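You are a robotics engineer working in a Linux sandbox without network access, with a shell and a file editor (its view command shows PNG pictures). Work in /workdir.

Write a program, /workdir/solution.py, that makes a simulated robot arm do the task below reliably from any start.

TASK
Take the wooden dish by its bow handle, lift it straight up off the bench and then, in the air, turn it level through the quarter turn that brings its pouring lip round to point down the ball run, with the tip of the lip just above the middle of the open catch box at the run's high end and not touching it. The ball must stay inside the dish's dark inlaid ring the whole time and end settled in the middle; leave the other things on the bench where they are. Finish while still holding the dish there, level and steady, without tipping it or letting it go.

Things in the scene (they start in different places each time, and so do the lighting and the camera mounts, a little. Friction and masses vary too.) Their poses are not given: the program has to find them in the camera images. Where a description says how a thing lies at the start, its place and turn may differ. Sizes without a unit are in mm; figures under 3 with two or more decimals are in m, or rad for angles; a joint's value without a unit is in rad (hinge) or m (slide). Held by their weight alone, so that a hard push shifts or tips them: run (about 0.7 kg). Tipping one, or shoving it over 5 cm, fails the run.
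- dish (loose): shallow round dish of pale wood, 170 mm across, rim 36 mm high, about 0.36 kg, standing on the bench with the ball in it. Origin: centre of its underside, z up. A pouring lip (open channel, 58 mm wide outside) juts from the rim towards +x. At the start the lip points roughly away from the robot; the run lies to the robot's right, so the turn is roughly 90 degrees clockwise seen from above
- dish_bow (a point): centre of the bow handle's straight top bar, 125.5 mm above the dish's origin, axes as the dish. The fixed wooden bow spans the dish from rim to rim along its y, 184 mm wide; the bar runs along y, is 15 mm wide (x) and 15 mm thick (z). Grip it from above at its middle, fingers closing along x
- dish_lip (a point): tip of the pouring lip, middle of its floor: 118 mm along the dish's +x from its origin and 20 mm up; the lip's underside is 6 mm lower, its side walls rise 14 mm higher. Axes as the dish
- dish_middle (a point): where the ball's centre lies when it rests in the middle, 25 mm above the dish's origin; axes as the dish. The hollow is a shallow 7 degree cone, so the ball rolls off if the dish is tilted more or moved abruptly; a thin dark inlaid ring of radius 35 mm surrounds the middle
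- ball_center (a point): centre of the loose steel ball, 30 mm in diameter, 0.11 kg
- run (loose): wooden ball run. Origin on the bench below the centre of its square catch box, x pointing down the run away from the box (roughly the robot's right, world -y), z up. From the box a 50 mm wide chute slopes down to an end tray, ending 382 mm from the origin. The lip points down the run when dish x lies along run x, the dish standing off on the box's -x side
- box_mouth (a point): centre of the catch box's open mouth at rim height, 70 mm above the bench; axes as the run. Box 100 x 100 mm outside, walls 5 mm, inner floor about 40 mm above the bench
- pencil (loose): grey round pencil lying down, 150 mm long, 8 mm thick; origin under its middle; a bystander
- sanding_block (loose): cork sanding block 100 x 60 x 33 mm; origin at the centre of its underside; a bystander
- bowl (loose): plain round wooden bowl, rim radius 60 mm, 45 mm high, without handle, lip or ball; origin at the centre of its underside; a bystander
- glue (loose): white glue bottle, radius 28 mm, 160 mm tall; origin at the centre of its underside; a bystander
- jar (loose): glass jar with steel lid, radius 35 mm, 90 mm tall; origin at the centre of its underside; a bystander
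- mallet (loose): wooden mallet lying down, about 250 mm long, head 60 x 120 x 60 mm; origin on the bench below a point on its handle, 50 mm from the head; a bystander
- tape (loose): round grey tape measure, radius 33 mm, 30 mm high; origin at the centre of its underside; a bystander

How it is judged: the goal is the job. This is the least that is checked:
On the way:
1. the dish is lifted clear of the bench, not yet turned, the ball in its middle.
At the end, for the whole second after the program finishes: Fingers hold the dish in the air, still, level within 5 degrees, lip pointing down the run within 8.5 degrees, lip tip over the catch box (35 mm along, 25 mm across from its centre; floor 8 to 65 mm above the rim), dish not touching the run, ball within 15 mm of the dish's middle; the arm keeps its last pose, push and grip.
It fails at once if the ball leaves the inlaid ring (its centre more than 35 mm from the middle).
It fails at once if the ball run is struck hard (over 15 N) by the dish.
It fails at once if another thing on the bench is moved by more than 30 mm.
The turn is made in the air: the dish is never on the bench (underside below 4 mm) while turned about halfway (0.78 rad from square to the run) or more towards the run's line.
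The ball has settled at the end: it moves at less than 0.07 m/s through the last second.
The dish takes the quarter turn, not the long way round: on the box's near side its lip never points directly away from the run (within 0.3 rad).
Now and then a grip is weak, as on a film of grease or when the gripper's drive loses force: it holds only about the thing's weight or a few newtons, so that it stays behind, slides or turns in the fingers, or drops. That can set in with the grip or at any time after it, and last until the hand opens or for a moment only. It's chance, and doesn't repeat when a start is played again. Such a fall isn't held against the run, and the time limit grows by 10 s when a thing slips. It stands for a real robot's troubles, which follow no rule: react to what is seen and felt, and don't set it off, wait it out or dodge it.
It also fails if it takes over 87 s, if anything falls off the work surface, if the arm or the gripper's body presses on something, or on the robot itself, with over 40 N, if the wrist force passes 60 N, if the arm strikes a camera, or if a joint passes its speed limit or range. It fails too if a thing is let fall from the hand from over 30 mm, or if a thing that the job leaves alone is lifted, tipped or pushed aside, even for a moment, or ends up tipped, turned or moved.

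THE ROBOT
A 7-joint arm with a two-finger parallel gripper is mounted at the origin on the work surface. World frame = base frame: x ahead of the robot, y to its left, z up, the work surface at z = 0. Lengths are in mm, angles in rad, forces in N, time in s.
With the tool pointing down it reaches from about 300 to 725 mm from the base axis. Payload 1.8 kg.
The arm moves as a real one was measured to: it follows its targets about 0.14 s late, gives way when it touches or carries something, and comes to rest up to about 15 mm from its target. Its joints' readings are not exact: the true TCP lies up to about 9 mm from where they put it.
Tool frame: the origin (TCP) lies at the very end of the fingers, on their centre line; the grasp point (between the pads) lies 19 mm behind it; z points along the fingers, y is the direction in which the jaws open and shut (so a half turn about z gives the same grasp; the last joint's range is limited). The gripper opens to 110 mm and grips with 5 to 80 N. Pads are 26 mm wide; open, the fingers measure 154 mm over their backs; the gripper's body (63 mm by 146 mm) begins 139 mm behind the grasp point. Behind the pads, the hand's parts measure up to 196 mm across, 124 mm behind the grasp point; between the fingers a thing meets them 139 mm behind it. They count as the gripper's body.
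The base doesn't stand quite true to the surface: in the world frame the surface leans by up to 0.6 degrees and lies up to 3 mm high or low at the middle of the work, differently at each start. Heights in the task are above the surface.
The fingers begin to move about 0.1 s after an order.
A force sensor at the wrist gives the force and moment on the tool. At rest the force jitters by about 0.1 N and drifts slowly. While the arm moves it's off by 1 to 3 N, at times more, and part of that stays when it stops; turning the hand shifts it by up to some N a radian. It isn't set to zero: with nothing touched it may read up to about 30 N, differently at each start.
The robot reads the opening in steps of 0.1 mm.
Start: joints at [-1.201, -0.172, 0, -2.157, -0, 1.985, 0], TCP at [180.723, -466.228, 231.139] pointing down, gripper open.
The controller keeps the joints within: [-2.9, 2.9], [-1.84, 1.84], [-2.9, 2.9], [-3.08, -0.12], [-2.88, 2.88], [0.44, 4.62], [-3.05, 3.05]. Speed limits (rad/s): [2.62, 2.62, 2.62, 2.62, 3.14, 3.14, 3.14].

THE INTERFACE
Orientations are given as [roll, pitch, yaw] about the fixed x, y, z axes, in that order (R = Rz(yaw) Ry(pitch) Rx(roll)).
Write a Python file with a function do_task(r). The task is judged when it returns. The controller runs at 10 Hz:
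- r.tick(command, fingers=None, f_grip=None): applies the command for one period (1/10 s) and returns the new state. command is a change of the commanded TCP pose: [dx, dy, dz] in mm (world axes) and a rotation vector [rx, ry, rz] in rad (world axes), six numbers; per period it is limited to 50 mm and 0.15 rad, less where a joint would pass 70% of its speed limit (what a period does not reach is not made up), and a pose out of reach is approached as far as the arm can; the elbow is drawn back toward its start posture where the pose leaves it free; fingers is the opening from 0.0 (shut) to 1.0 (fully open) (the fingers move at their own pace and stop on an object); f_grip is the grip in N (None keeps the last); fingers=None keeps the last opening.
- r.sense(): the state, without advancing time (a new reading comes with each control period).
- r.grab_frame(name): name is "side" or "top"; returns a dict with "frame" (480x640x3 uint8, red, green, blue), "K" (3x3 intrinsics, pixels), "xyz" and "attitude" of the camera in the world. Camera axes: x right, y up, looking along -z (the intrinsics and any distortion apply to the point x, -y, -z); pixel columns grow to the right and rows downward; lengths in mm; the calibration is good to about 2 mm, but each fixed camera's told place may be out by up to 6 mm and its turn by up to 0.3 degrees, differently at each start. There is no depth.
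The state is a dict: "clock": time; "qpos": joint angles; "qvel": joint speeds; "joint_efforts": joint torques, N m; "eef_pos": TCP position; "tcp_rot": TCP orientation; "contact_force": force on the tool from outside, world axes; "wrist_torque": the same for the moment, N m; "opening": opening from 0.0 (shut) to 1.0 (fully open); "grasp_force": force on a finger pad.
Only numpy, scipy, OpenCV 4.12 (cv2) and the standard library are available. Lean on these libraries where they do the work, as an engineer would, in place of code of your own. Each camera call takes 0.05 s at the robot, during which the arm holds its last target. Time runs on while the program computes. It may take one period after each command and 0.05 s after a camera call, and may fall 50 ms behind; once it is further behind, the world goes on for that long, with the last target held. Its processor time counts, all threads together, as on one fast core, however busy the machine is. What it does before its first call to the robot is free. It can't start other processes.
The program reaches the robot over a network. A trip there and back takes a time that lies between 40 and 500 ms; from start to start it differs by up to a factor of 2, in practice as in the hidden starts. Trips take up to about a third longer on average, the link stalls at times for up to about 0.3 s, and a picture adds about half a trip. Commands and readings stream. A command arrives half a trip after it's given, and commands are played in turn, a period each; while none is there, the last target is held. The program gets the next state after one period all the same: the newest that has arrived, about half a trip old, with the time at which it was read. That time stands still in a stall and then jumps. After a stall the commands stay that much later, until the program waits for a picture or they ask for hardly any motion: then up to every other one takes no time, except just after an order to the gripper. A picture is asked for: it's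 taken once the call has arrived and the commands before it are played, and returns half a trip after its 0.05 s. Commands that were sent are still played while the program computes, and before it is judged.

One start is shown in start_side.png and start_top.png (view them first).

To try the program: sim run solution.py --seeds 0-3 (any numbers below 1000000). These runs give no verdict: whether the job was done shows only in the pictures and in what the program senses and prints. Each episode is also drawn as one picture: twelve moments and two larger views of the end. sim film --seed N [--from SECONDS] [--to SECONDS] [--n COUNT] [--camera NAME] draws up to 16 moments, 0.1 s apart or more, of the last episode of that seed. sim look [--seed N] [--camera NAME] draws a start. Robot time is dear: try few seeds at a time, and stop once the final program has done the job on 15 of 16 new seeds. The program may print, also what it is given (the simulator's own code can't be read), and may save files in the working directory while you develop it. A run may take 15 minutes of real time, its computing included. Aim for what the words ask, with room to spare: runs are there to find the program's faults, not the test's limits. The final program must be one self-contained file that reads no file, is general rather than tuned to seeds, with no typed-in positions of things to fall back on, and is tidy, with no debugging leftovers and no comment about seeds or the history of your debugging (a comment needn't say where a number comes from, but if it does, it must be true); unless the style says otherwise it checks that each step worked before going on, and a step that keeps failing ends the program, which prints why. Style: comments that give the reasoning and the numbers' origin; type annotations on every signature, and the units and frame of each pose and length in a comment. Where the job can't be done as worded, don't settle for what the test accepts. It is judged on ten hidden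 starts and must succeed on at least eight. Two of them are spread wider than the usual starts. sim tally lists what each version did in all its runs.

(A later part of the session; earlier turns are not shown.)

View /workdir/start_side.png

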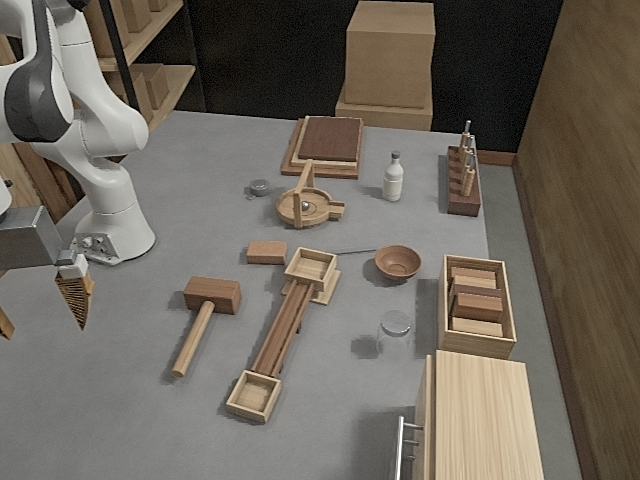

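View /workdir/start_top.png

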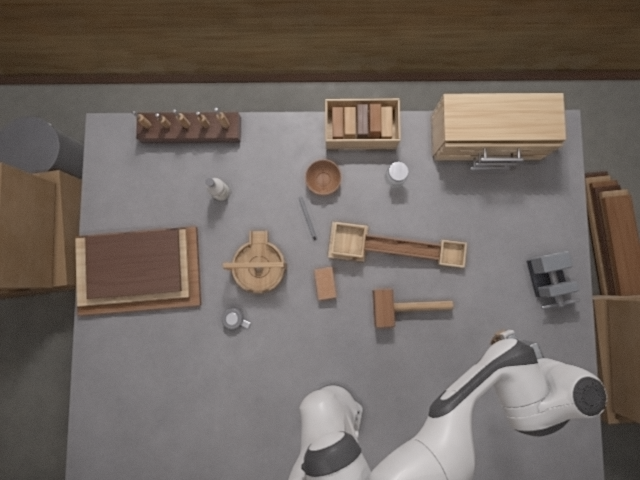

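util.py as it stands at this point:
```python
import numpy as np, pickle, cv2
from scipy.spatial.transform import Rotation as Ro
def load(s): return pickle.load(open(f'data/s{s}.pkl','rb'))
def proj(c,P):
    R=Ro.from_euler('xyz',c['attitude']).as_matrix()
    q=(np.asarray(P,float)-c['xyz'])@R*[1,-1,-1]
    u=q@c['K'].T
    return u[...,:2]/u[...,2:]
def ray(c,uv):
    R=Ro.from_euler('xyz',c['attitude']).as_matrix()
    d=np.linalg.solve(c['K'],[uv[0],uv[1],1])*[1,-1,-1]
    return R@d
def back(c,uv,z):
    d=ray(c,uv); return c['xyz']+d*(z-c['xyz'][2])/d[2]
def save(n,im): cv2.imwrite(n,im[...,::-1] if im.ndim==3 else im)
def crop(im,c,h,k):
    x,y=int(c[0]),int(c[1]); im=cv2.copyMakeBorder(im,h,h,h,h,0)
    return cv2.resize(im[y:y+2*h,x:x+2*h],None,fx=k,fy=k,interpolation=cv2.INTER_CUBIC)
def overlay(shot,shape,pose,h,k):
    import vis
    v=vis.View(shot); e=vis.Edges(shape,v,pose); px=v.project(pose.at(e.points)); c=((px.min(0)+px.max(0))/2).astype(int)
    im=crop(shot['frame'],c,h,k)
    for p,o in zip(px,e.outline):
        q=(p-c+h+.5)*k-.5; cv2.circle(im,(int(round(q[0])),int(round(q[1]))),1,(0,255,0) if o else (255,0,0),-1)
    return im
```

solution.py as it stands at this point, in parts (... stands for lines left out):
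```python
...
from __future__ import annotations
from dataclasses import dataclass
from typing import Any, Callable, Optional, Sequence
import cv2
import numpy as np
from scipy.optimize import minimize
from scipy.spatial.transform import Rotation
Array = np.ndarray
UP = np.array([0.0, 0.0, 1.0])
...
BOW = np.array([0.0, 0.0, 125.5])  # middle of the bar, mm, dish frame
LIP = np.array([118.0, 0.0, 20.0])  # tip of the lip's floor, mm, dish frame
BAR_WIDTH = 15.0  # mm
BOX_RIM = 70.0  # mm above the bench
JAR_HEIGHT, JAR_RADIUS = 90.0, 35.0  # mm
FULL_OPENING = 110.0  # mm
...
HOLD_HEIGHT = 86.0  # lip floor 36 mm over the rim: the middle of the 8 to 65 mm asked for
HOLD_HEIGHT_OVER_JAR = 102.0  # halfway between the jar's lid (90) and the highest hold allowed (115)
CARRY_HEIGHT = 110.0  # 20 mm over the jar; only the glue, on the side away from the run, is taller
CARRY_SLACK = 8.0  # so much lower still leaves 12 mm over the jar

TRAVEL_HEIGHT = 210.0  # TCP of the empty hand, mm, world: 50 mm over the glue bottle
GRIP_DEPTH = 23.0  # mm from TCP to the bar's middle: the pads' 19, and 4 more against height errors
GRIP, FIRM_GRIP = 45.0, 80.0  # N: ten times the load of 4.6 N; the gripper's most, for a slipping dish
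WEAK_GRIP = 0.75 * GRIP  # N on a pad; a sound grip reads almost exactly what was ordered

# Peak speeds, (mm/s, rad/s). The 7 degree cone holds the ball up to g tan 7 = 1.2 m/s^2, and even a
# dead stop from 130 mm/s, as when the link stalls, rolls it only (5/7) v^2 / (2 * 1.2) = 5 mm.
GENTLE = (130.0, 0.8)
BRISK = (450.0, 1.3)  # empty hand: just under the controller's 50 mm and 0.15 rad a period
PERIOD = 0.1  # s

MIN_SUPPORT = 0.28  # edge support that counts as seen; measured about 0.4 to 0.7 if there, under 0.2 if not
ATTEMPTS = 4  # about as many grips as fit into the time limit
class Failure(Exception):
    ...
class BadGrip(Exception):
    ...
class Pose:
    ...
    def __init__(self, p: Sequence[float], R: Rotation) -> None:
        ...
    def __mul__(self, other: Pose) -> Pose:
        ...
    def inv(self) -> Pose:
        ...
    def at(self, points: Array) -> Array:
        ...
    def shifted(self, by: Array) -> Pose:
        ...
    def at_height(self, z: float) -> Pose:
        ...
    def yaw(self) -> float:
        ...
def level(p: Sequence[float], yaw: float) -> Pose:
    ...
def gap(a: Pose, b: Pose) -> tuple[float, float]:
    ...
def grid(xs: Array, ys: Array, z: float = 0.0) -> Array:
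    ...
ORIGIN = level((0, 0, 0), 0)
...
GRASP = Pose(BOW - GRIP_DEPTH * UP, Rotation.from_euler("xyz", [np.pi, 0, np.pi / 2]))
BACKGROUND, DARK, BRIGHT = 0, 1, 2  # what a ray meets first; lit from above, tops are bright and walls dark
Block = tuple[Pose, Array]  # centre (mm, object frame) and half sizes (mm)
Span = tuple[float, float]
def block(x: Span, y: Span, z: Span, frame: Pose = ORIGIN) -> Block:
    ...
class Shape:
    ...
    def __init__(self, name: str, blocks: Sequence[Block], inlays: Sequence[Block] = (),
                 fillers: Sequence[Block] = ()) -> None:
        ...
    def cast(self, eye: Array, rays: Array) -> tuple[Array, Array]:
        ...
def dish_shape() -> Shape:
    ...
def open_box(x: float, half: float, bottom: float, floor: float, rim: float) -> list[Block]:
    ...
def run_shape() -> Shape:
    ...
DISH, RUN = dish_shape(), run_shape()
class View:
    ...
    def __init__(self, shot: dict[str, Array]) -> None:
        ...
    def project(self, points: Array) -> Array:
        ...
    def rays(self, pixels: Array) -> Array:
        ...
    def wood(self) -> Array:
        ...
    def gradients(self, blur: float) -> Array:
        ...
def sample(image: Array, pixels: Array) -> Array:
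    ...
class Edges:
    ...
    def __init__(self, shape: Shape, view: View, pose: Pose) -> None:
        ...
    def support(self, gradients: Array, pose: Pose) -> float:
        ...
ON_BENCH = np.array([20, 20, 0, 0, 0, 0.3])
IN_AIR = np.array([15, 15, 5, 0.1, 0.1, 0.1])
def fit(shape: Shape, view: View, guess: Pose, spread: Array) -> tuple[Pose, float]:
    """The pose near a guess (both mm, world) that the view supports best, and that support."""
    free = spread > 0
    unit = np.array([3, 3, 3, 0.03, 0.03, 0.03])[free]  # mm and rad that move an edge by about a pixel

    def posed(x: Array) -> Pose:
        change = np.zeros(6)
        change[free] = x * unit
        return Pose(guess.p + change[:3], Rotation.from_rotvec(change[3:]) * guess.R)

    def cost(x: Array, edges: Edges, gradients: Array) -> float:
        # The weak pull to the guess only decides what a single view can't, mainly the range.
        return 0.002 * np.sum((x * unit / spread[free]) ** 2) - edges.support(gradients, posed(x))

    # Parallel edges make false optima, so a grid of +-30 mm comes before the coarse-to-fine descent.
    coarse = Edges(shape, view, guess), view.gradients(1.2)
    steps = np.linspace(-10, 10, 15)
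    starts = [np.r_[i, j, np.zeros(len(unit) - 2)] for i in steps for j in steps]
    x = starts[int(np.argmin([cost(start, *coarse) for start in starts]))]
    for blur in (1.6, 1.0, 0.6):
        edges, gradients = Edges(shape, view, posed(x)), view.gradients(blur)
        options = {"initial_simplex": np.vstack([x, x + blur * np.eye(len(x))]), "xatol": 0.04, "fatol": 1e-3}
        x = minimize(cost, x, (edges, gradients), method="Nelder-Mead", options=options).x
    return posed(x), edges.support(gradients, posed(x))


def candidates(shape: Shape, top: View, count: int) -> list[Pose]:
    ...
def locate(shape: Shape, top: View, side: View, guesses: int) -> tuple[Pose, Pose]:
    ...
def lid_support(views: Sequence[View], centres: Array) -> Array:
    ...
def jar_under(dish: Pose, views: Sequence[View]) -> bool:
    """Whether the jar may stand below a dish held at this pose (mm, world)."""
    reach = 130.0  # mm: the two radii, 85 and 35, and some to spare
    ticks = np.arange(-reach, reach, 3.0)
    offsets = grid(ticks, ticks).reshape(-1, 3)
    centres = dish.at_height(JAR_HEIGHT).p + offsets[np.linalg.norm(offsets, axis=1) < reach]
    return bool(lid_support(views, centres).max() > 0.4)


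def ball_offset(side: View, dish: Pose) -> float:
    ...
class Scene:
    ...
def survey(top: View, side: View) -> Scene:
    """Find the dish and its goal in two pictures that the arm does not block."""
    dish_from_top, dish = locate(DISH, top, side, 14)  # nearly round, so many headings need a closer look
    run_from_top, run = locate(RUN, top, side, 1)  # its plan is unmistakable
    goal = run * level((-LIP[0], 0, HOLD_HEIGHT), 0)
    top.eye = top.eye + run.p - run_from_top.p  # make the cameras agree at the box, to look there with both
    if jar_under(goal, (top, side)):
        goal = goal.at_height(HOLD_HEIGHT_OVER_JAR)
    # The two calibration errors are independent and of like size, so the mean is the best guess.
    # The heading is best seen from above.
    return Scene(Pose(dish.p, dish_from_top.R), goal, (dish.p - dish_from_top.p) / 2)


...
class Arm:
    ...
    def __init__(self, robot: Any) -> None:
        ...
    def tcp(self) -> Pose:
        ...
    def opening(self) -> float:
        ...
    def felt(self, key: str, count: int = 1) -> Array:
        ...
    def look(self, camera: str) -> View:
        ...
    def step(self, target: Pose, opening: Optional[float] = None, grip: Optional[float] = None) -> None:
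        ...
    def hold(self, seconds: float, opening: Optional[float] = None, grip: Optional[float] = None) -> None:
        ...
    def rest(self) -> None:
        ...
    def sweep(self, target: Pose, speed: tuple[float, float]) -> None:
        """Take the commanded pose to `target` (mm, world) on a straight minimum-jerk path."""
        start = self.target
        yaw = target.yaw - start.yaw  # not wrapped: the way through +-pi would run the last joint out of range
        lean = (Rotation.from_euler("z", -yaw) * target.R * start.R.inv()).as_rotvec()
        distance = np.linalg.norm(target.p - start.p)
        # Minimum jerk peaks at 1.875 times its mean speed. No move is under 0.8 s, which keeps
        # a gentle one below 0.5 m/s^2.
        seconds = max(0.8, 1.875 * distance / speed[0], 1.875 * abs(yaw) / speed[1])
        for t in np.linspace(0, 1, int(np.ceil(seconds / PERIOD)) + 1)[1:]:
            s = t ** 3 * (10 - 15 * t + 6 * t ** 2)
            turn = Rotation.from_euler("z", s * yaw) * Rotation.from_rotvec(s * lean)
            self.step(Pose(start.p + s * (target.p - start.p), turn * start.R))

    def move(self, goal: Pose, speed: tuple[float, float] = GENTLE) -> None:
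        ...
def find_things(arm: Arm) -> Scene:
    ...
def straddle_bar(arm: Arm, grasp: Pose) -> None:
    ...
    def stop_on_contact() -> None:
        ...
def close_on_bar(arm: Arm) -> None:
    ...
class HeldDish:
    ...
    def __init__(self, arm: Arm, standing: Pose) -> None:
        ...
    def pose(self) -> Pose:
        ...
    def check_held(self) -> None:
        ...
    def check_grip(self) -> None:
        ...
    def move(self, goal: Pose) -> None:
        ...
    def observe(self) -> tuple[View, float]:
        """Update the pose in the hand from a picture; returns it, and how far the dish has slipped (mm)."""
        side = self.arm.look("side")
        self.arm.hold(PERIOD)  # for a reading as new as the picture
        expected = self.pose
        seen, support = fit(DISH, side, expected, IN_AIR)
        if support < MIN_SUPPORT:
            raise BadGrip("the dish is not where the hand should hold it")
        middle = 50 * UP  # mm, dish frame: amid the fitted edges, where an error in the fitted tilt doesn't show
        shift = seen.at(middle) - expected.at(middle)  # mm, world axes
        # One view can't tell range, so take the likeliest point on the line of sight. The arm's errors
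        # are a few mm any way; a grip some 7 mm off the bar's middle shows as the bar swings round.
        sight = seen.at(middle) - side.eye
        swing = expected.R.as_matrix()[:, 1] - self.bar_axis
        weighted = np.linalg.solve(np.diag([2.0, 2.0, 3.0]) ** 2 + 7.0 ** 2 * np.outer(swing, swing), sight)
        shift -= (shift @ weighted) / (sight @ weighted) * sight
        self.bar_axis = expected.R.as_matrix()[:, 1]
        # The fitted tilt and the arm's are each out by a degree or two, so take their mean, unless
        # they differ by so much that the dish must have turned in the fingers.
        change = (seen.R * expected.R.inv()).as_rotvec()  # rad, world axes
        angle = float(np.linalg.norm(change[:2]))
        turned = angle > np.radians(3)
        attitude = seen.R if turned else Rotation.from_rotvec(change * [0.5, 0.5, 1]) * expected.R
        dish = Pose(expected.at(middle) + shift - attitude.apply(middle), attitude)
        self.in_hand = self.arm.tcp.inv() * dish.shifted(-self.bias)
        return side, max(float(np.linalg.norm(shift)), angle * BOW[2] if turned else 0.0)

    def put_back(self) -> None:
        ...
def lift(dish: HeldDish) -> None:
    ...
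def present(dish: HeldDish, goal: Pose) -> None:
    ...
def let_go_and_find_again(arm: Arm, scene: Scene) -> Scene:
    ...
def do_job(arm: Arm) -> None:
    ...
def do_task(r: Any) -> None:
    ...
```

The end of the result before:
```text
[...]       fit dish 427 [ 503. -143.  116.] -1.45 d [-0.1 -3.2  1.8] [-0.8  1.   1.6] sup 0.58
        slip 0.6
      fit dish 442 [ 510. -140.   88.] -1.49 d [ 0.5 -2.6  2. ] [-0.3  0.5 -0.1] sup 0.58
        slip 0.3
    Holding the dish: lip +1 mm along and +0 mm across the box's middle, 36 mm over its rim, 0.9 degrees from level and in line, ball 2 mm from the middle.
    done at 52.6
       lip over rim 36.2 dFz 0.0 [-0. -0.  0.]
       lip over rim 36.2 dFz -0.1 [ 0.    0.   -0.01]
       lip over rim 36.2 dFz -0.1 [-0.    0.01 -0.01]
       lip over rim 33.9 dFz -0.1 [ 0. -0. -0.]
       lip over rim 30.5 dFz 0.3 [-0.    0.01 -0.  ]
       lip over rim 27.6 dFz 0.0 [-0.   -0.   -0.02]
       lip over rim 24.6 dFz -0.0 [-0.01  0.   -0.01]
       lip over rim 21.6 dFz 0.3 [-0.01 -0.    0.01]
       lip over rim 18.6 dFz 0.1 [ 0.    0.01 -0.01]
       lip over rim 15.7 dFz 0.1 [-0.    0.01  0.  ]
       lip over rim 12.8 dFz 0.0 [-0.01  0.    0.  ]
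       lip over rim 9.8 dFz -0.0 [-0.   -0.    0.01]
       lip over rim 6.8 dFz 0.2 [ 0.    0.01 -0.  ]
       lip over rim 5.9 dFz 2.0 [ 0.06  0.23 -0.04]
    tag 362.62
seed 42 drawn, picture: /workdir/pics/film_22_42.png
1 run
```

```bash
cd /workdir; cat > t8.py <<'E'
from util import *; from solution import *; import glob
I=[]
for t in sorted(glob.glob('data/r_*')):
    L=pickle.load(open(t,'rb')); top,side=View(L['frames'][0][2]),View(L['frames'][1][2]); sc=survey(top,side)
    c=grid(np.arange(450,850,3.),np.arange(-350,100,3.),90).reshape(-1,3); l=lid_support((top,side),c); b=c[l.argmax()]
    print(t[7:13],b,l.max().round(2)); I.append(crop(L['frames'][1][2]['frame'],side.project(b),35,2))
save('a.png',np.vstack([np.hstack(I[:8]),np.hstack(I[8:16])]))
E
OMP_NUM_THREADS=1 python3 t8.py; sim film --seed 42 --from 19 --to 22 --n 12 --camera side
```

View /workdir/a.png

View /workdir/pics/film_22_42.png

```text
343.41 [ 717. -194.   90.] 0.74
347.88 [ 774. -179.   90.] 0.71
356.25 [ 762. -209.   90.] 0.61
357.10 [ 783. -212.   90.] 0.7
362.62 [ 711. -269.   90.] 0.71
366.14 [ 732. -209.   90.] 0.58
367.37 [ 735. -185.   90.] 0.72
367.85 [594. -59.  90.] 0.56
372.17 [ 756. -215.   90.] 0.74
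373.84 [ 750. -215.   90.] 0.52
383.35 [ 768. -248.   90.] 0.58
384.11 [ 750. -200.   90.] 0.59
388.50 [633. -98.  90.] 0.58
389.20 [ 717. -254.   90.] 0.54
396.53 [ 735. -230.   90.] 0.53
406.15 [ 726. -293.   90.] 0.46
picture: /workdir/pics/part_0_42.png
```

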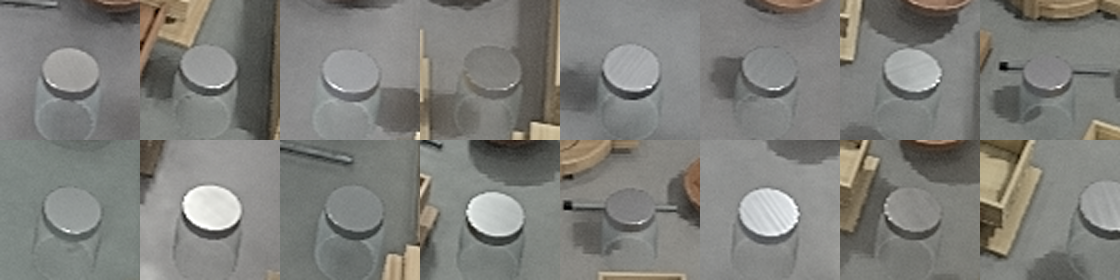

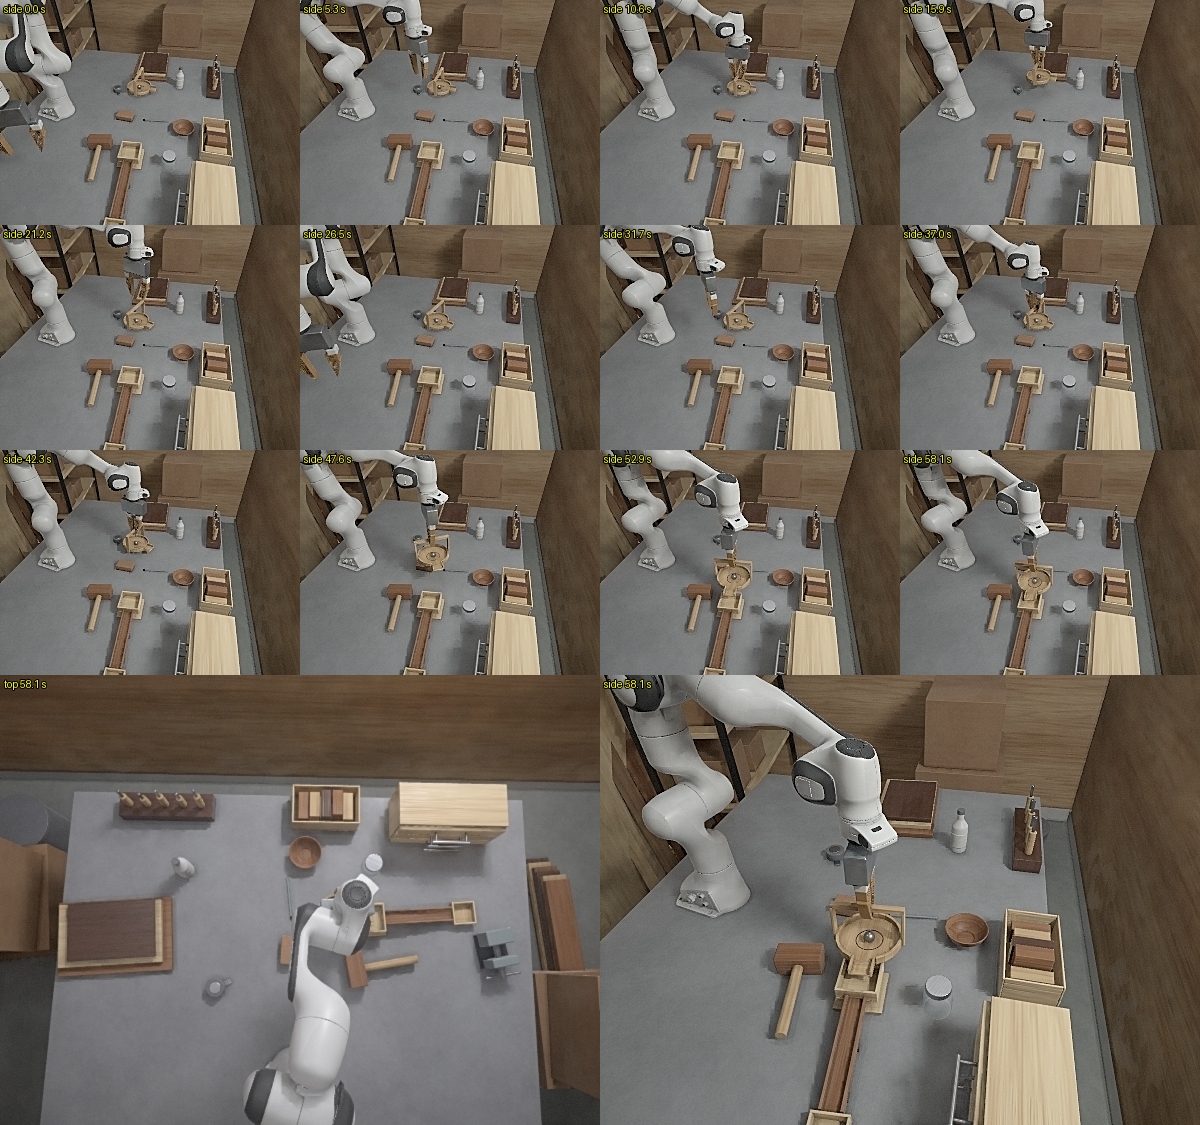

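```bash
cd /workdir; python3 - <<'E'
s=open('solution.py').read()
def rep(a,b):
    global s
    assert a in s,a
    s=s.replace(a,b)
rep("    return bool(lid_support(views, centres).max() > 0.4)","    # Lids mostly score 0.45 to 0.75. The limit is set low, since a false alarm only raises the hold.\n    return bool(lid_support(views, centres).max() > 0.32)")
rep("a grid of +-30 mm","a grid of +-39 mm"); rep("np.linspace(-10, 10, 15)","np.linspace(-13, 13, 19)")
rep("""No move is under 0.8 s, which keeps
        # a gentle one below 0.5 m/s^2.""","""No move is under 0.8 s, which keeps
        # a gentle one to about 0.5 m/s^2.""")
rep("rolls it only (5/7) v^2 / (2 * 1.2) = 5 mm","rolls it only (5/7) v^2 / (2 g tan 7) = 5 mm")
rep("    goal = run * level((-LIP[0], 0, HOLD_HEIGHT), 0)\n","    goal = run * level((-LIP[0], 0, HOLD_HEIGHT), 0)  # mm, world: the lip's tip over the box's middle\n")
rep("        sight = seen.at(middle) - side.eye\n","        sight = seen.at(middle) - side.eye  # mm, world axes\n")
open('solution.py','w').write(s)
E
sed -n '/^class HeldDish/,$p' solution.py; sim run solution.py --seeds 100-115
```

```text
class HeldDish:
    """The dish in the fingers. Its poses are in mm, in the world as the side camera has it."""

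    def __init__(self, arm: Arm, standing: Pose) -> None:
        self.arm = arm
        self.pick_up = arm.target  # commanded TCP pose at which the bench bears the dish, mm, world
        self.standing, support = fit(DISH, arm.look("side"), standing, ON_BENCH)  # closing may have nudged it
        if support < MIN_SUPPORT:
            raise BadGrip("the dish is not to be seen in the fingers")
        # The bar is between the pads, so what is left over is the camera's and the arm's disagreement.
        self.bias = self.standing.at(BOW) - arm.tcp.at(-GRIP_DEPTH * UP)  # mm, world axes
        self.in_hand = arm.tcp.inv() * self.standing.shifted(-self.bias)  # mm, tool frame
        self.bar_axis = self.standing.R.as_matrix()[:, 1]  # at the last look, world axes

    @property
    def pose(self) -> Pose:
        """Where the arm's readings put the dish."""
        return (self.arm.tcp * self.in_hand).shifted(self.bias)

    def check_held(self) -> None:
        if self.arm.opening < BAR_WIDTH / 2:
            raise BadGrip("the bar slipped out of the fingers")

    def check_grip(self) -> None:
        self.check_held()
        if self.arm.felt("grasp_force") < WEAK_GRIP:
            raise BadGrip("the grip lost its force")

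    def move(self, goal: Pose) -> None:
        """Carry the dish to a pose."""
        self.arm.move(goal.shifted(-self.bias) * self.in_hand.inv())

    def observe(self) -> tuple[View, float]:
        """Update the pose in the hand from a picture; returns it, and how far the dish has slipped (mm)."""
        side = self.arm.look("side")
        self.arm.hold(PERIOD)  # for a reading as new as the picture
        expected = self.pose
        seen, support = fit(DISH, side, expected, IN_AIR)
        if support < MIN_SUPPORT:
            raise BadGrip("the dish is not where the hand should hold it")
        middle = 50 * UP  # mm, dish frame: amid the fitted edges, where an error in the fitted tilt doesn't show
        shift = seen.at(middle) - expected.at(middle)  # mm, world axes
        # One view can't tell range, so take the likeliest point on the line of sight. The arm's errors
        # are a few mm any way; a grip some 7 mm off the bar's middle shows as the bar swings round.
        sight = seen.at(middle) - side.eye  # mm, world axes
        swing = expected.R.as_matrix()[:, 1] - self.bar_axis
        weighted = np.linalg.solve(np.diag([2.0, 2.0, 3.0]) ** 2 + 7.0 ** 2 * np.outer(swing, swing), sight)
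        shift -= (shift @ weighted) / (sight @ weighted) * sight
        self.bar_axis = expected.R.as_matrix()[:, 1]
        # The fitted tilt and the arm's are each out by a degree or two, so take their mean, unless
        # they differ by so much that the dish must have turned in the fingers.
        change = (seen.R * expected.R.inv()).as_rotvec()  # rad, world axes
        angle = float(np.linalg.norm(change[:2]))
        turned = angle > np.radians(3)
        attitude = seen.R if turned else Rotation.from_rotvec(change * [0.5, 0.5, 1]) * expected.R
        dish = Pose(expected.at(middle) + shift - attitude.apply(middle), attitude)
        self.in_hand = self.arm.tcp.inv() * dish.shifted(-self.bias)
        return side, max(float(np.linalg.norm(shift)), angle * BOW[2] if turned else 0.0)

    def put_back(self) -> None:
        """Squeeze harder, turn back and set the dish down where it stood, the one place known to be free."""
        arm = self.arm
        arm.watch = self.check_held
        try:
            arm.hold(PERIOD, 0.0, FIRM_GRIP)
            distance, angle = gap(arm.target.at_height(0), self.pick_up.at_height(0))
            if distance > 15 or angle > 0.1:  # mm, rad: more than the lift's corrections, so the carry has begun
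                rise = CARRY_HEIGHT - self.pose.p[2]  # mm
                if rise > CARRY_SLACK:
                    arm.sweep(arm.target.shifted(rise * UP), GENTLE)
                arm.sweep(self.pick_up.at_height(arm.target.p[2]), GENTLE)
            arm.sweep(self.pick_up, GENTLE)
            arm.rest()
        except BadGrip:
            print("The dish left the fingers before it could be set down.")
        arm.watch = None


def lift(dish: HeldDish) -> None:
    """Straight up, with a look on the way to see that the dish comes along."""
    dish.move(dish.standing.at_height(35.0))  # mm; the arm sags by about half of that as it takes the load
    _, slip = dish.observe()
    if slip > 4:  # mm; a firm grip shows up to about 2
        raise BadGrip(f"the dish slid {slip:.0f} mm in the fingers")
    for _ in range(2):
        dish.move(dish.standing.at_height(CARRY_HEIGHT))
        if dish.pose.p[2] > CARRY_HEIGHT - CARRY_SLACK:
            return
    raise BadGrip("the dish did not rise to its carrying height")


def present(dish: HeldDish, goal: Pose) -> None:
    """Turn the dish and bring it to its goal (mm, side camera's world); return once seen steady there."""
    dish.move(goal.at_height(CARRY_HEIGHT))
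    dish.observe()  # a shift now needn't be a slip: a grip off the bar's middle shows only after the turn
    slips = 0
    for attempt in range(6):
        dish.move(goal)
        side, slip = dish.observe()
        if slip > 2.5:  # mm; between two such close views a firm grip shows about 1
            slips += 1
            if slips > 1:
                raise BadGrip("the dish keeps sliding in the fingers")
            dish.arm.hold(PERIOD, 0.0, FIRM_GRIP)
            continue
        error = goal.inv().at(dish.pose.at(LIP)) - LIP  # of the lip's tip, mm, run axes
        angle, ball = gap(dish.pose, goal)[1], ball_offset(side, dish.pose)
        # Well inside the task's limits; eased a little if the joints' friction defeats small corrections.
        ease = 1 + 0.2 * attempt
        if np.all(np.abs(error) < np.array([8, 7, 4]) * ease) and angle < np.radians(1.8) * ease and ball < 12:
            print(f"Holding the dish: lip {error[0]:+.0f} mm along and {error[1]:+.0f} mm across the box's middle, "
                  f"{dish.pose.at(LIP)[2] - BOX_RIM:.0f} mm over its rim, {np.degrees(angle):.1f} degrees "
                  f"from level and in line, ball {ball:.0f} mm from the middle.")
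            return
    raise Failure("the dish and its ball would not settle over the box")


def let_go_and_find_again(arm: Arm, scene: Scene) -> Scene:
    """Open the hand, rise clear and see where the dish now stands."""
    arm.hold(0.5, 75.0, GRIP)
    arm.sweep(arm.target.at_height(max(arm.target.p[2], BOW[2] + 40)), GENTLE)  # fingertips clear of the bar
    dish, support = fit(DISH, arm.look("side"), scene.dish, ON_BENCH)
    if support > MIN_SUPPORT + 0.2:  # a clear sight of it in its old place saves the trip home
        return Scene(dish, scene.goal, scene.side_error)
    arm.sweep(arm.target.at_height(arm.home.p[2]), BRISK)
    arm.sweep(arm.home, BRISK)
    return find_things(arm)


def do_job(arm: Arm) -> None:
    scene = find_things(arm)
    for attempt in range(ATTEMPTS):
        if attempt:
            scene = let_go_and_find_again(arm, scene)
        dish = None
        try:
            straddle_bar(arm, scene.dish.shifted(-scene.side_error) * GRASP)
            close_on_bar(arm)
            dish = HeldDish(arm, scene.dish)
            arm.watch = dish.check_grip
            lift(dish)
            present(dish, scene.goal)
            return
        except BadGrip as trouble:
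            print(f"Grip {attempt + 1} given up: {trouble}.")
            arm.watch = None
            if dish:
                dish.put_back()
    raise Failure(f"no grip held in {ATTEMPTS} attempts")


def do_task(r: Any) -> None:
    cv2.setNumThreads(1)  # all threads' time is charged, so more of them gain nothing
    try:
        do_job(Arm(r))
    except Failure as failure:
        print(f"Stopped: {failure}.")
seed 100: ran (30.07 s, 1.45 s of it while the program computed)
  peaks (forces smoothed over 0.04 s; joint_speed as a share of its limit): {'wrist_N': 5.1, 'joint_speed': 0.27}
  printed:
    Holding the dish: lip -3 mm along and +4 mm across the box's middle, 34 mm over its rim, 1.7 degrees from level and in line, ball 3 mm from the middle.
seed 101: ran (26.93 s, 1.77 s of it while the program computed)
  peaks (forces smoothed over 0.04 s; joint_speed as a share of its limit): {'wrist_N': 5.42, 'joint_speed': 0.35}
  printed:
    Holding the dish: lip +2 mm along and +1 mm across the box's middle, 39 mm over its rim, 0.9 degrees from level and in line, ball 4 mm from the middle.
seed 102: ran (49.99 s, 3.98 s of it while the program computed)
  peaks (forces smoothed over 0.04 s; joint_speed as a share of its limit): {'wrist_N': 5.65, 'joint_speed': 0.24}
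  printed:
    Grip 1 given up: the grip lost its force.
    Holding the dish: lip +0 mm along and -5 mm across the box's middle, 37 mm over its rim, 0.9 degrees from level and in line, ball 2 mm from the middle.
seed 103: ran (26.18 s, 1.98 s of it while the program computed)
  peaks (forces smoothed over 0.04 s; joint_speed as a share of its limit): {'wrist_N': 6.07, 'joint_speed': 0.21}
  printed:
    Holding the dish: lip +2 mm along and -6 mm across the box's middle, 37 mm over its rim, 1.3 degrees from level and in line, ball 4 mm from the middle.
seed 104: ran (27.57 s, 2.32 s of it while the program computed)
  peaks (forces smoothed over 0.04 s; joint_speed as a share of its limit): {'wrist_N': 4.62, 'joint_speed': 0.27}
  printed:
    Holding the dish: lip +2 mm along and -3 mm across the box's middle, 37 mm over its rim, 0.9 degrees from level and in line, ball 3 mm from the middle.
seed 105: ran (23.44 s, 1.93 s of it while the program computed)
  peaks (forces smoothed over 0.04 s; joint_speed as a share of its limit): {'wrist_N': 5.15, 'joint_speed': 0.25}
  printed:
    Holding the dish: lip +4 mm along and -1 mm across the box's middle, 38 mm over its rim, 1.2 degrees from level and in line, ball 2 mm from the middle.
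seed 106: ran (30.85 s, 2.73 s of it while the program computed)
  peaks (forces smoothed over 0.04 s; joint_speed as a share of its limit): {'wrist_N': 5.07, 'joint_speed': 0.26}
  printed:
    Holding the dish: lip +0 mm along and +1 mm across the box's middle, 39 mm over its rim, 0.8 degrees from level and in line, ball 5 mm from the middle.
seed 107: ran (27.67 s, 2.57 s of it while the program computed)
  peaks (forces smoothed over 0.04 s; joint_speed as a share of its limit): {'wrist_N': 4.94, 'joint_speed': 0.25}
  printed:
    Holding the dish: lip -1 mm along and +1 mm across the box's middle, 39 mm over its rim, 0.8 degrees from level and in line, ball 4 mm from the middle.
seed 108: ran (28.72 s, 3.18 s of it while the program computed)
  peaks (forces smoothed over 0.04 s; joint_speed as a share of its limit): {'wrist_N': 4.87, 'joint_speed': 0.25}
  printed:
    Holding the dish: lip +2 mm along and -2 mm across the box's middle, 37 mm over its rim, 0.7 degrees from level and in line, ball 4 mm from the middle.
seed 109: ran (27.29 s, 2.21 s of it while the program computed)
  peaks (forces smoothed over 0.04 s; joint_speed as a share of its limit): {'wrist_N': 4.79, 'joint_speed': 0.26}
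  printed:
    Holding the dish: lip +0 mm along and -1 mm across the box's middle, 39 mm over its rim, 1.2 degrees from level and in line, ball 5 mm from the middle.
seed 110: ran (27.76 s, 3.02 s of it while the program computed)
  peaks (forces smoothed over 0.04 s; joint_speed as a share of its limit): {'wrist_N': 5.26, 'joint_speed': 0.25}
  printed:
    Holding the dish: lip +1 mm along and +3 mm across the box's middle, 36 mm over its rim, 0.8 degrees from level and in line, ball 3 mm from the middle.
seed 111: ran (26.51 s, 1.51 s of it while the program computed)
  peaks (forces smoothed over 0.04 s; joint_speed as a share of its limit): {'wrist_N': 5.95, 'joint_speed': 0.21}
  printed:
    Holding the dish: lip +3 mm along and -1 mm across the box's middle, 38 mm over its rim, 1.2 degrees from level and in line, ball 4 mm from the middle.
seed 112: ran (26.57 s, 2.56 s of it while the program computed)
  peaks (forces smoothed over 0.04 s; joint_speed as a share of its limit): {'wrist_N': 6.19, 'joint_speed': 0.26}
  printed:
    Holding the dish: lip +1 mm along and -5 mm across the box's middle, 38 mm over its rim, 1.0 degrees from level and in line, ball 3 mm from the middle.
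seed 113: ran (26.52 s, 2.94 s of it while the program computed)
  peaks (forces smoothed over 0.04 s; joint_speed as a share of its limit): {'wrist_N': 5.32, 'joint_speed': 0.3}
  printed:
    Holding the dish: lip +3 mm along and -1 mm across the box's middle, 39 mm over its rim, 1.0 degrees from level and in line, ball 4 mm from the middle.
seed 114: ran (28.27 s, 3.27 s of it while the program computed)
  peaks (forces smoothed over 0.04 s; joint_speed as a share of its limit): {'wrist_N': 4.74, 'joint_speed': 0.24}
  printed:
    Holding the dish: lip +1 mm along and +1 mm across the box's middle, 38 mm over its rim, 1.6 degrees from level and in line, ball 5 mm from the middle.
seed 115: ran (27.43 s, 3.15 s of it while the program computed)
  peaks (forces smoothed over 0.04 s; joint_speed as a share of its limit): {'wrist_N': 5.77, 'joint_speed': 0.27}
  printed:
    Holding the dish: lip +3 mm along and +1 mm across the box's middle, 40 mm over its rim, 1.2 degrees from level and in line, ball 2 mm from the middle.
seed 100 drawn, picture: /workdir/pics/film_38_100.png
seed 101 drawn, picture: /workdir/pics/film_38_101.png
seed 102 drawn, picture: /workdir/pics/film_38_102.png
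seed 103 drawn, picture: /workdir/pics/film_38_103.png
seed 104 drawn, picture: /workdir/pics/film_38_104.png
seed 105 drawn, picture: /workdir/pics/film_38_105.png
seed 106 drawn, picture: /workdir/pics/film_38_106.png
seed 107 drawn, picture: /workdir/pics/film_38_107.png
seed 108 drawn, picture: /workdir/pics/film_38_108.png
seed 109 drawn, picture: /workdir/pics/film_38_109.png
seed 110 drawn, picture: /workdir/pics/film_38_110.png
seed 111 drawn, picture: /workdir/pics/film_38_111.png
seed 112 drawn, picture: /workdir/pics/film_38_112.png
seed 113 drawn, picture: /workdir/pics/film_38_113.png
seed 114 drawn, picture: /workdir/pics/film_38_114.png
seed 115 drawn, picture: /workdir/pics/film_38_115.png
16 run
```

```bash
cd /workdir; sim tally; python3 -c "
import cv2,numpy as np
I=[cv2.resize(cv2.imread(f'pics/film_38_{s}.png')[830:1070,780:1020],None,fx=2,fy=2,interpolation=cv2.INTER_CUBIC) for s in range(100,116)]
cv2.imwrite('a.png',np.vstack([np.hstack(I[i:i+4]) for i in range(0,16,4)]))"
```

View /workdir/a.png

View /workdir/pics/film_38_102.png

```text
version 1, grab.py: 4 runs, on seeds 0-3; peak wrist force 0 N, highest fall 0 mm, largest shift of a thing to be left alone 0 mm
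version 2, exp.py: 2 runs, on seeds 1-2; peak wrist force 5 N, highest fall 0 mm, largest shift of a thing to be left alone 0 mm
version 3, dev.py: 5 runs, on seeds 14,20-23; peak wrist force 6 N, highest fall 0 mm, largest shift of a thing to be left alone 0 mm
version 4, dev.py: 8 runs, on seeds 28-35; peak wrist force 6 N, highest fall 0 mm, largest shift of a thing to be left alone 0 mm
version 5, inj.py: 1 runs, on seeds 40; peak wrist force 5 N, highest fall 1 mm, largest shift of a thing to be left alone 0 mm
version 6, inj.py: 1 runs, on seeds 41; peak wrist force 5 N, highest fall 33 mm, largest shift of a thing to be left alone 0 mm
version 7, inj.py: 1 runs, on seeds 42; peak wrist force 6 N, highest fall 70 mm, largest shift of a thing to be left alone 0 mm
version 8, solution.py as it stands: 16 runs, on seeds 100-115; peak wrist force 6 N, highest fall 0 mm, largest shift of a thing to be left alone 0 mm
```

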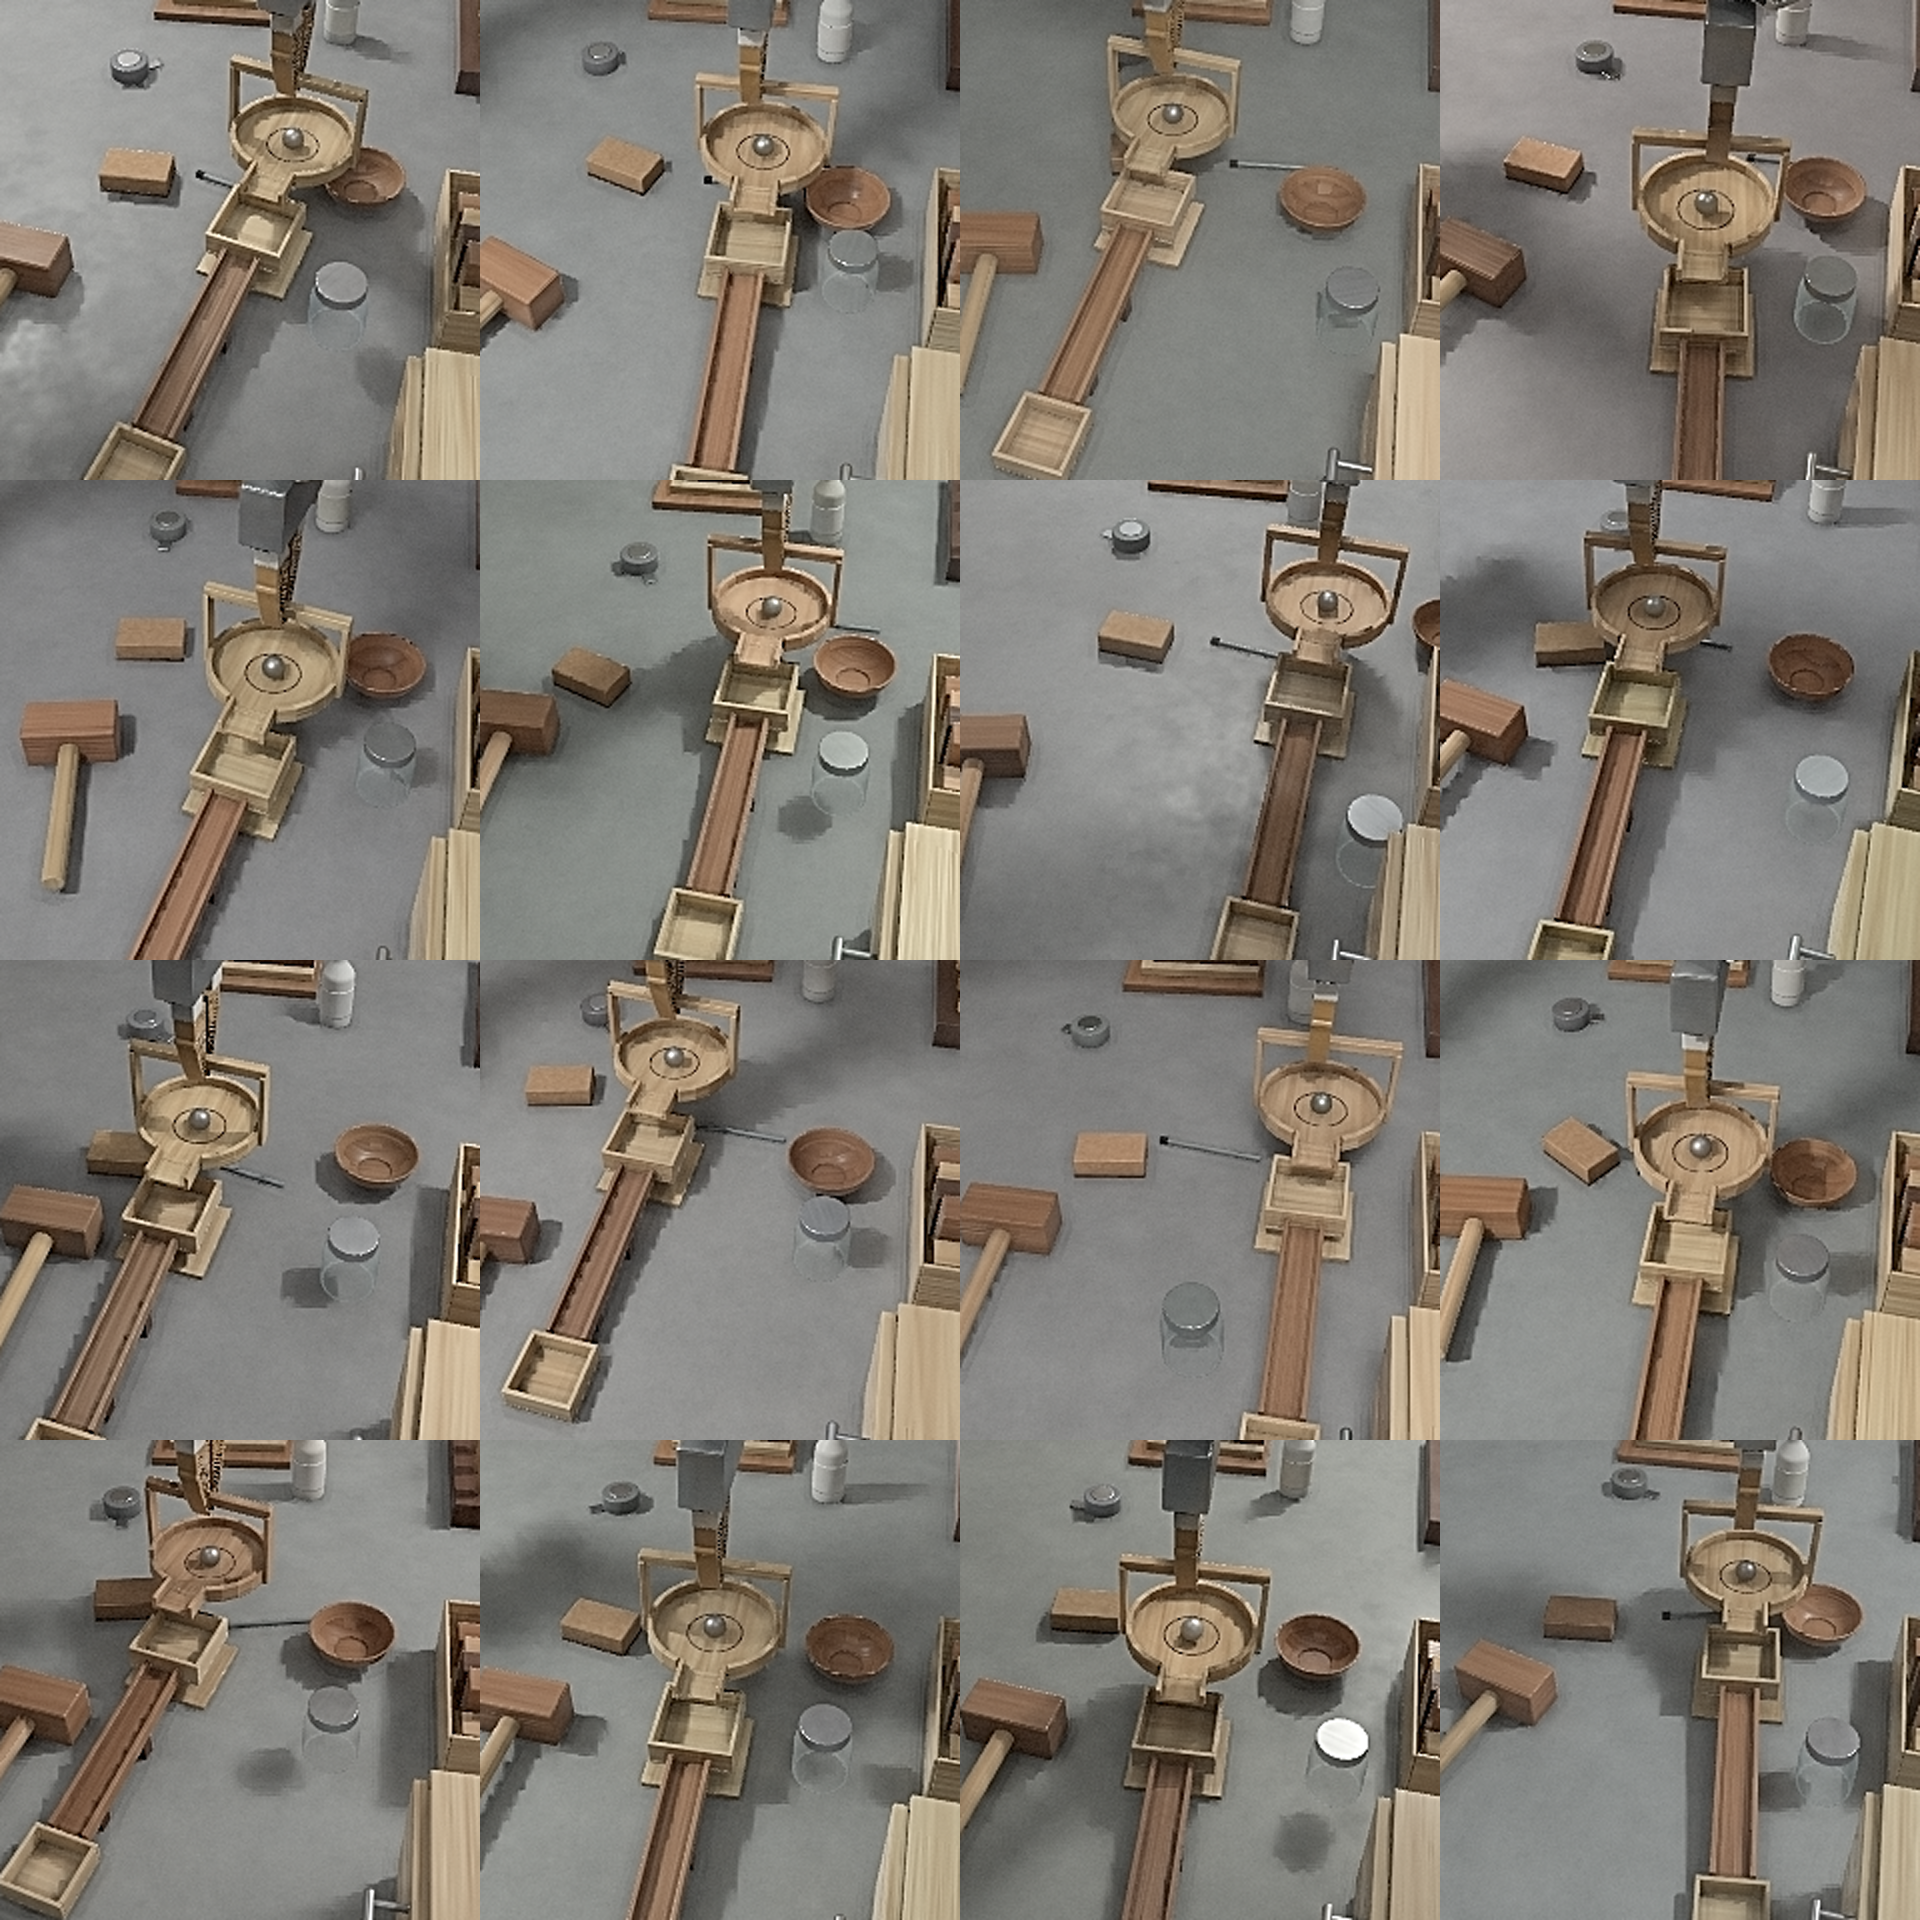

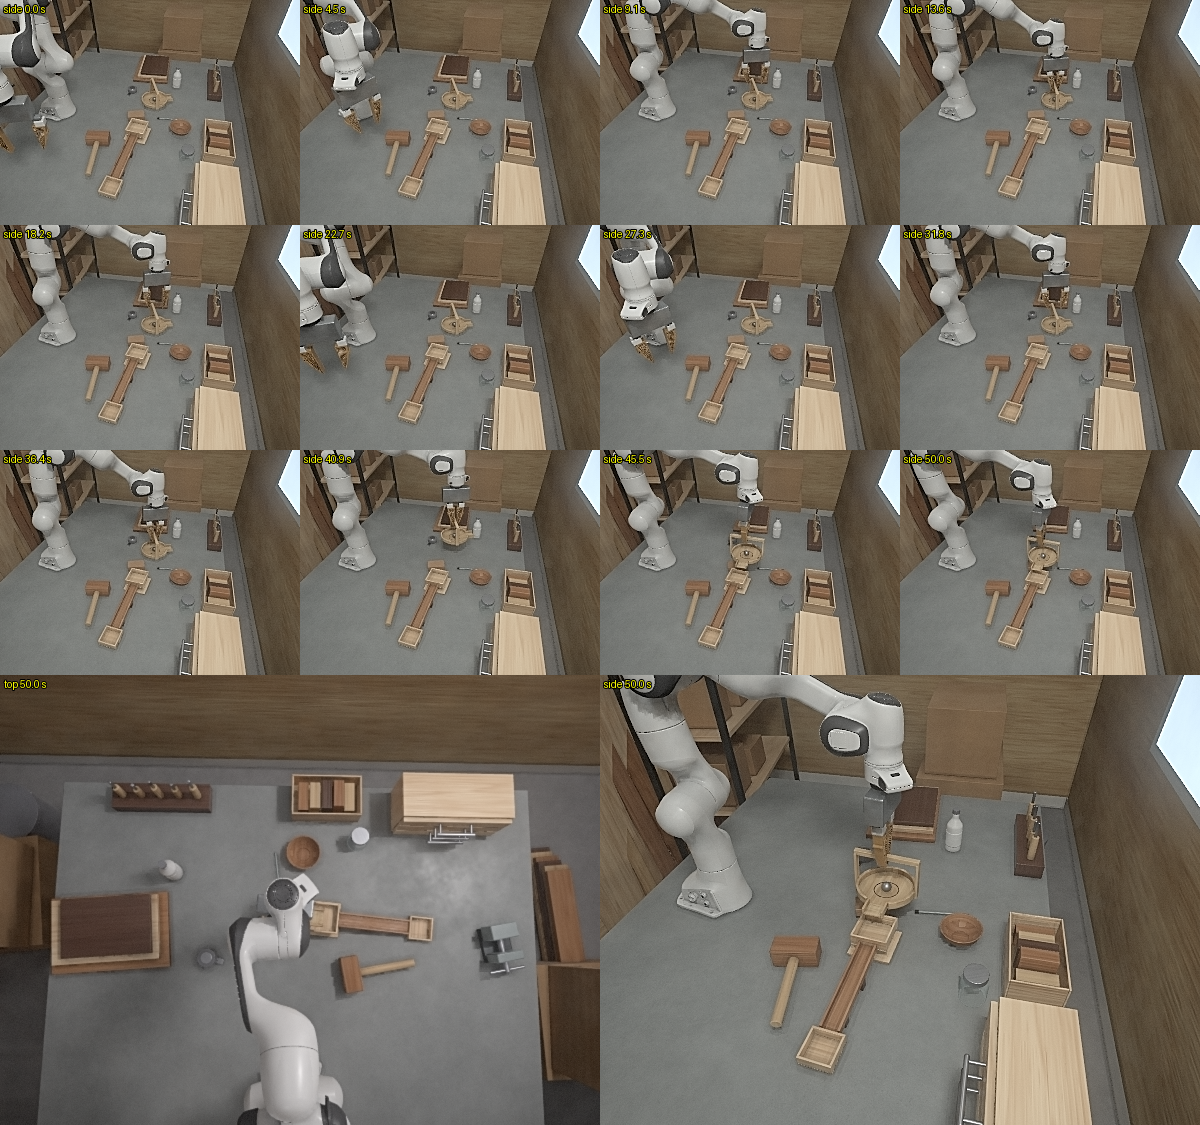

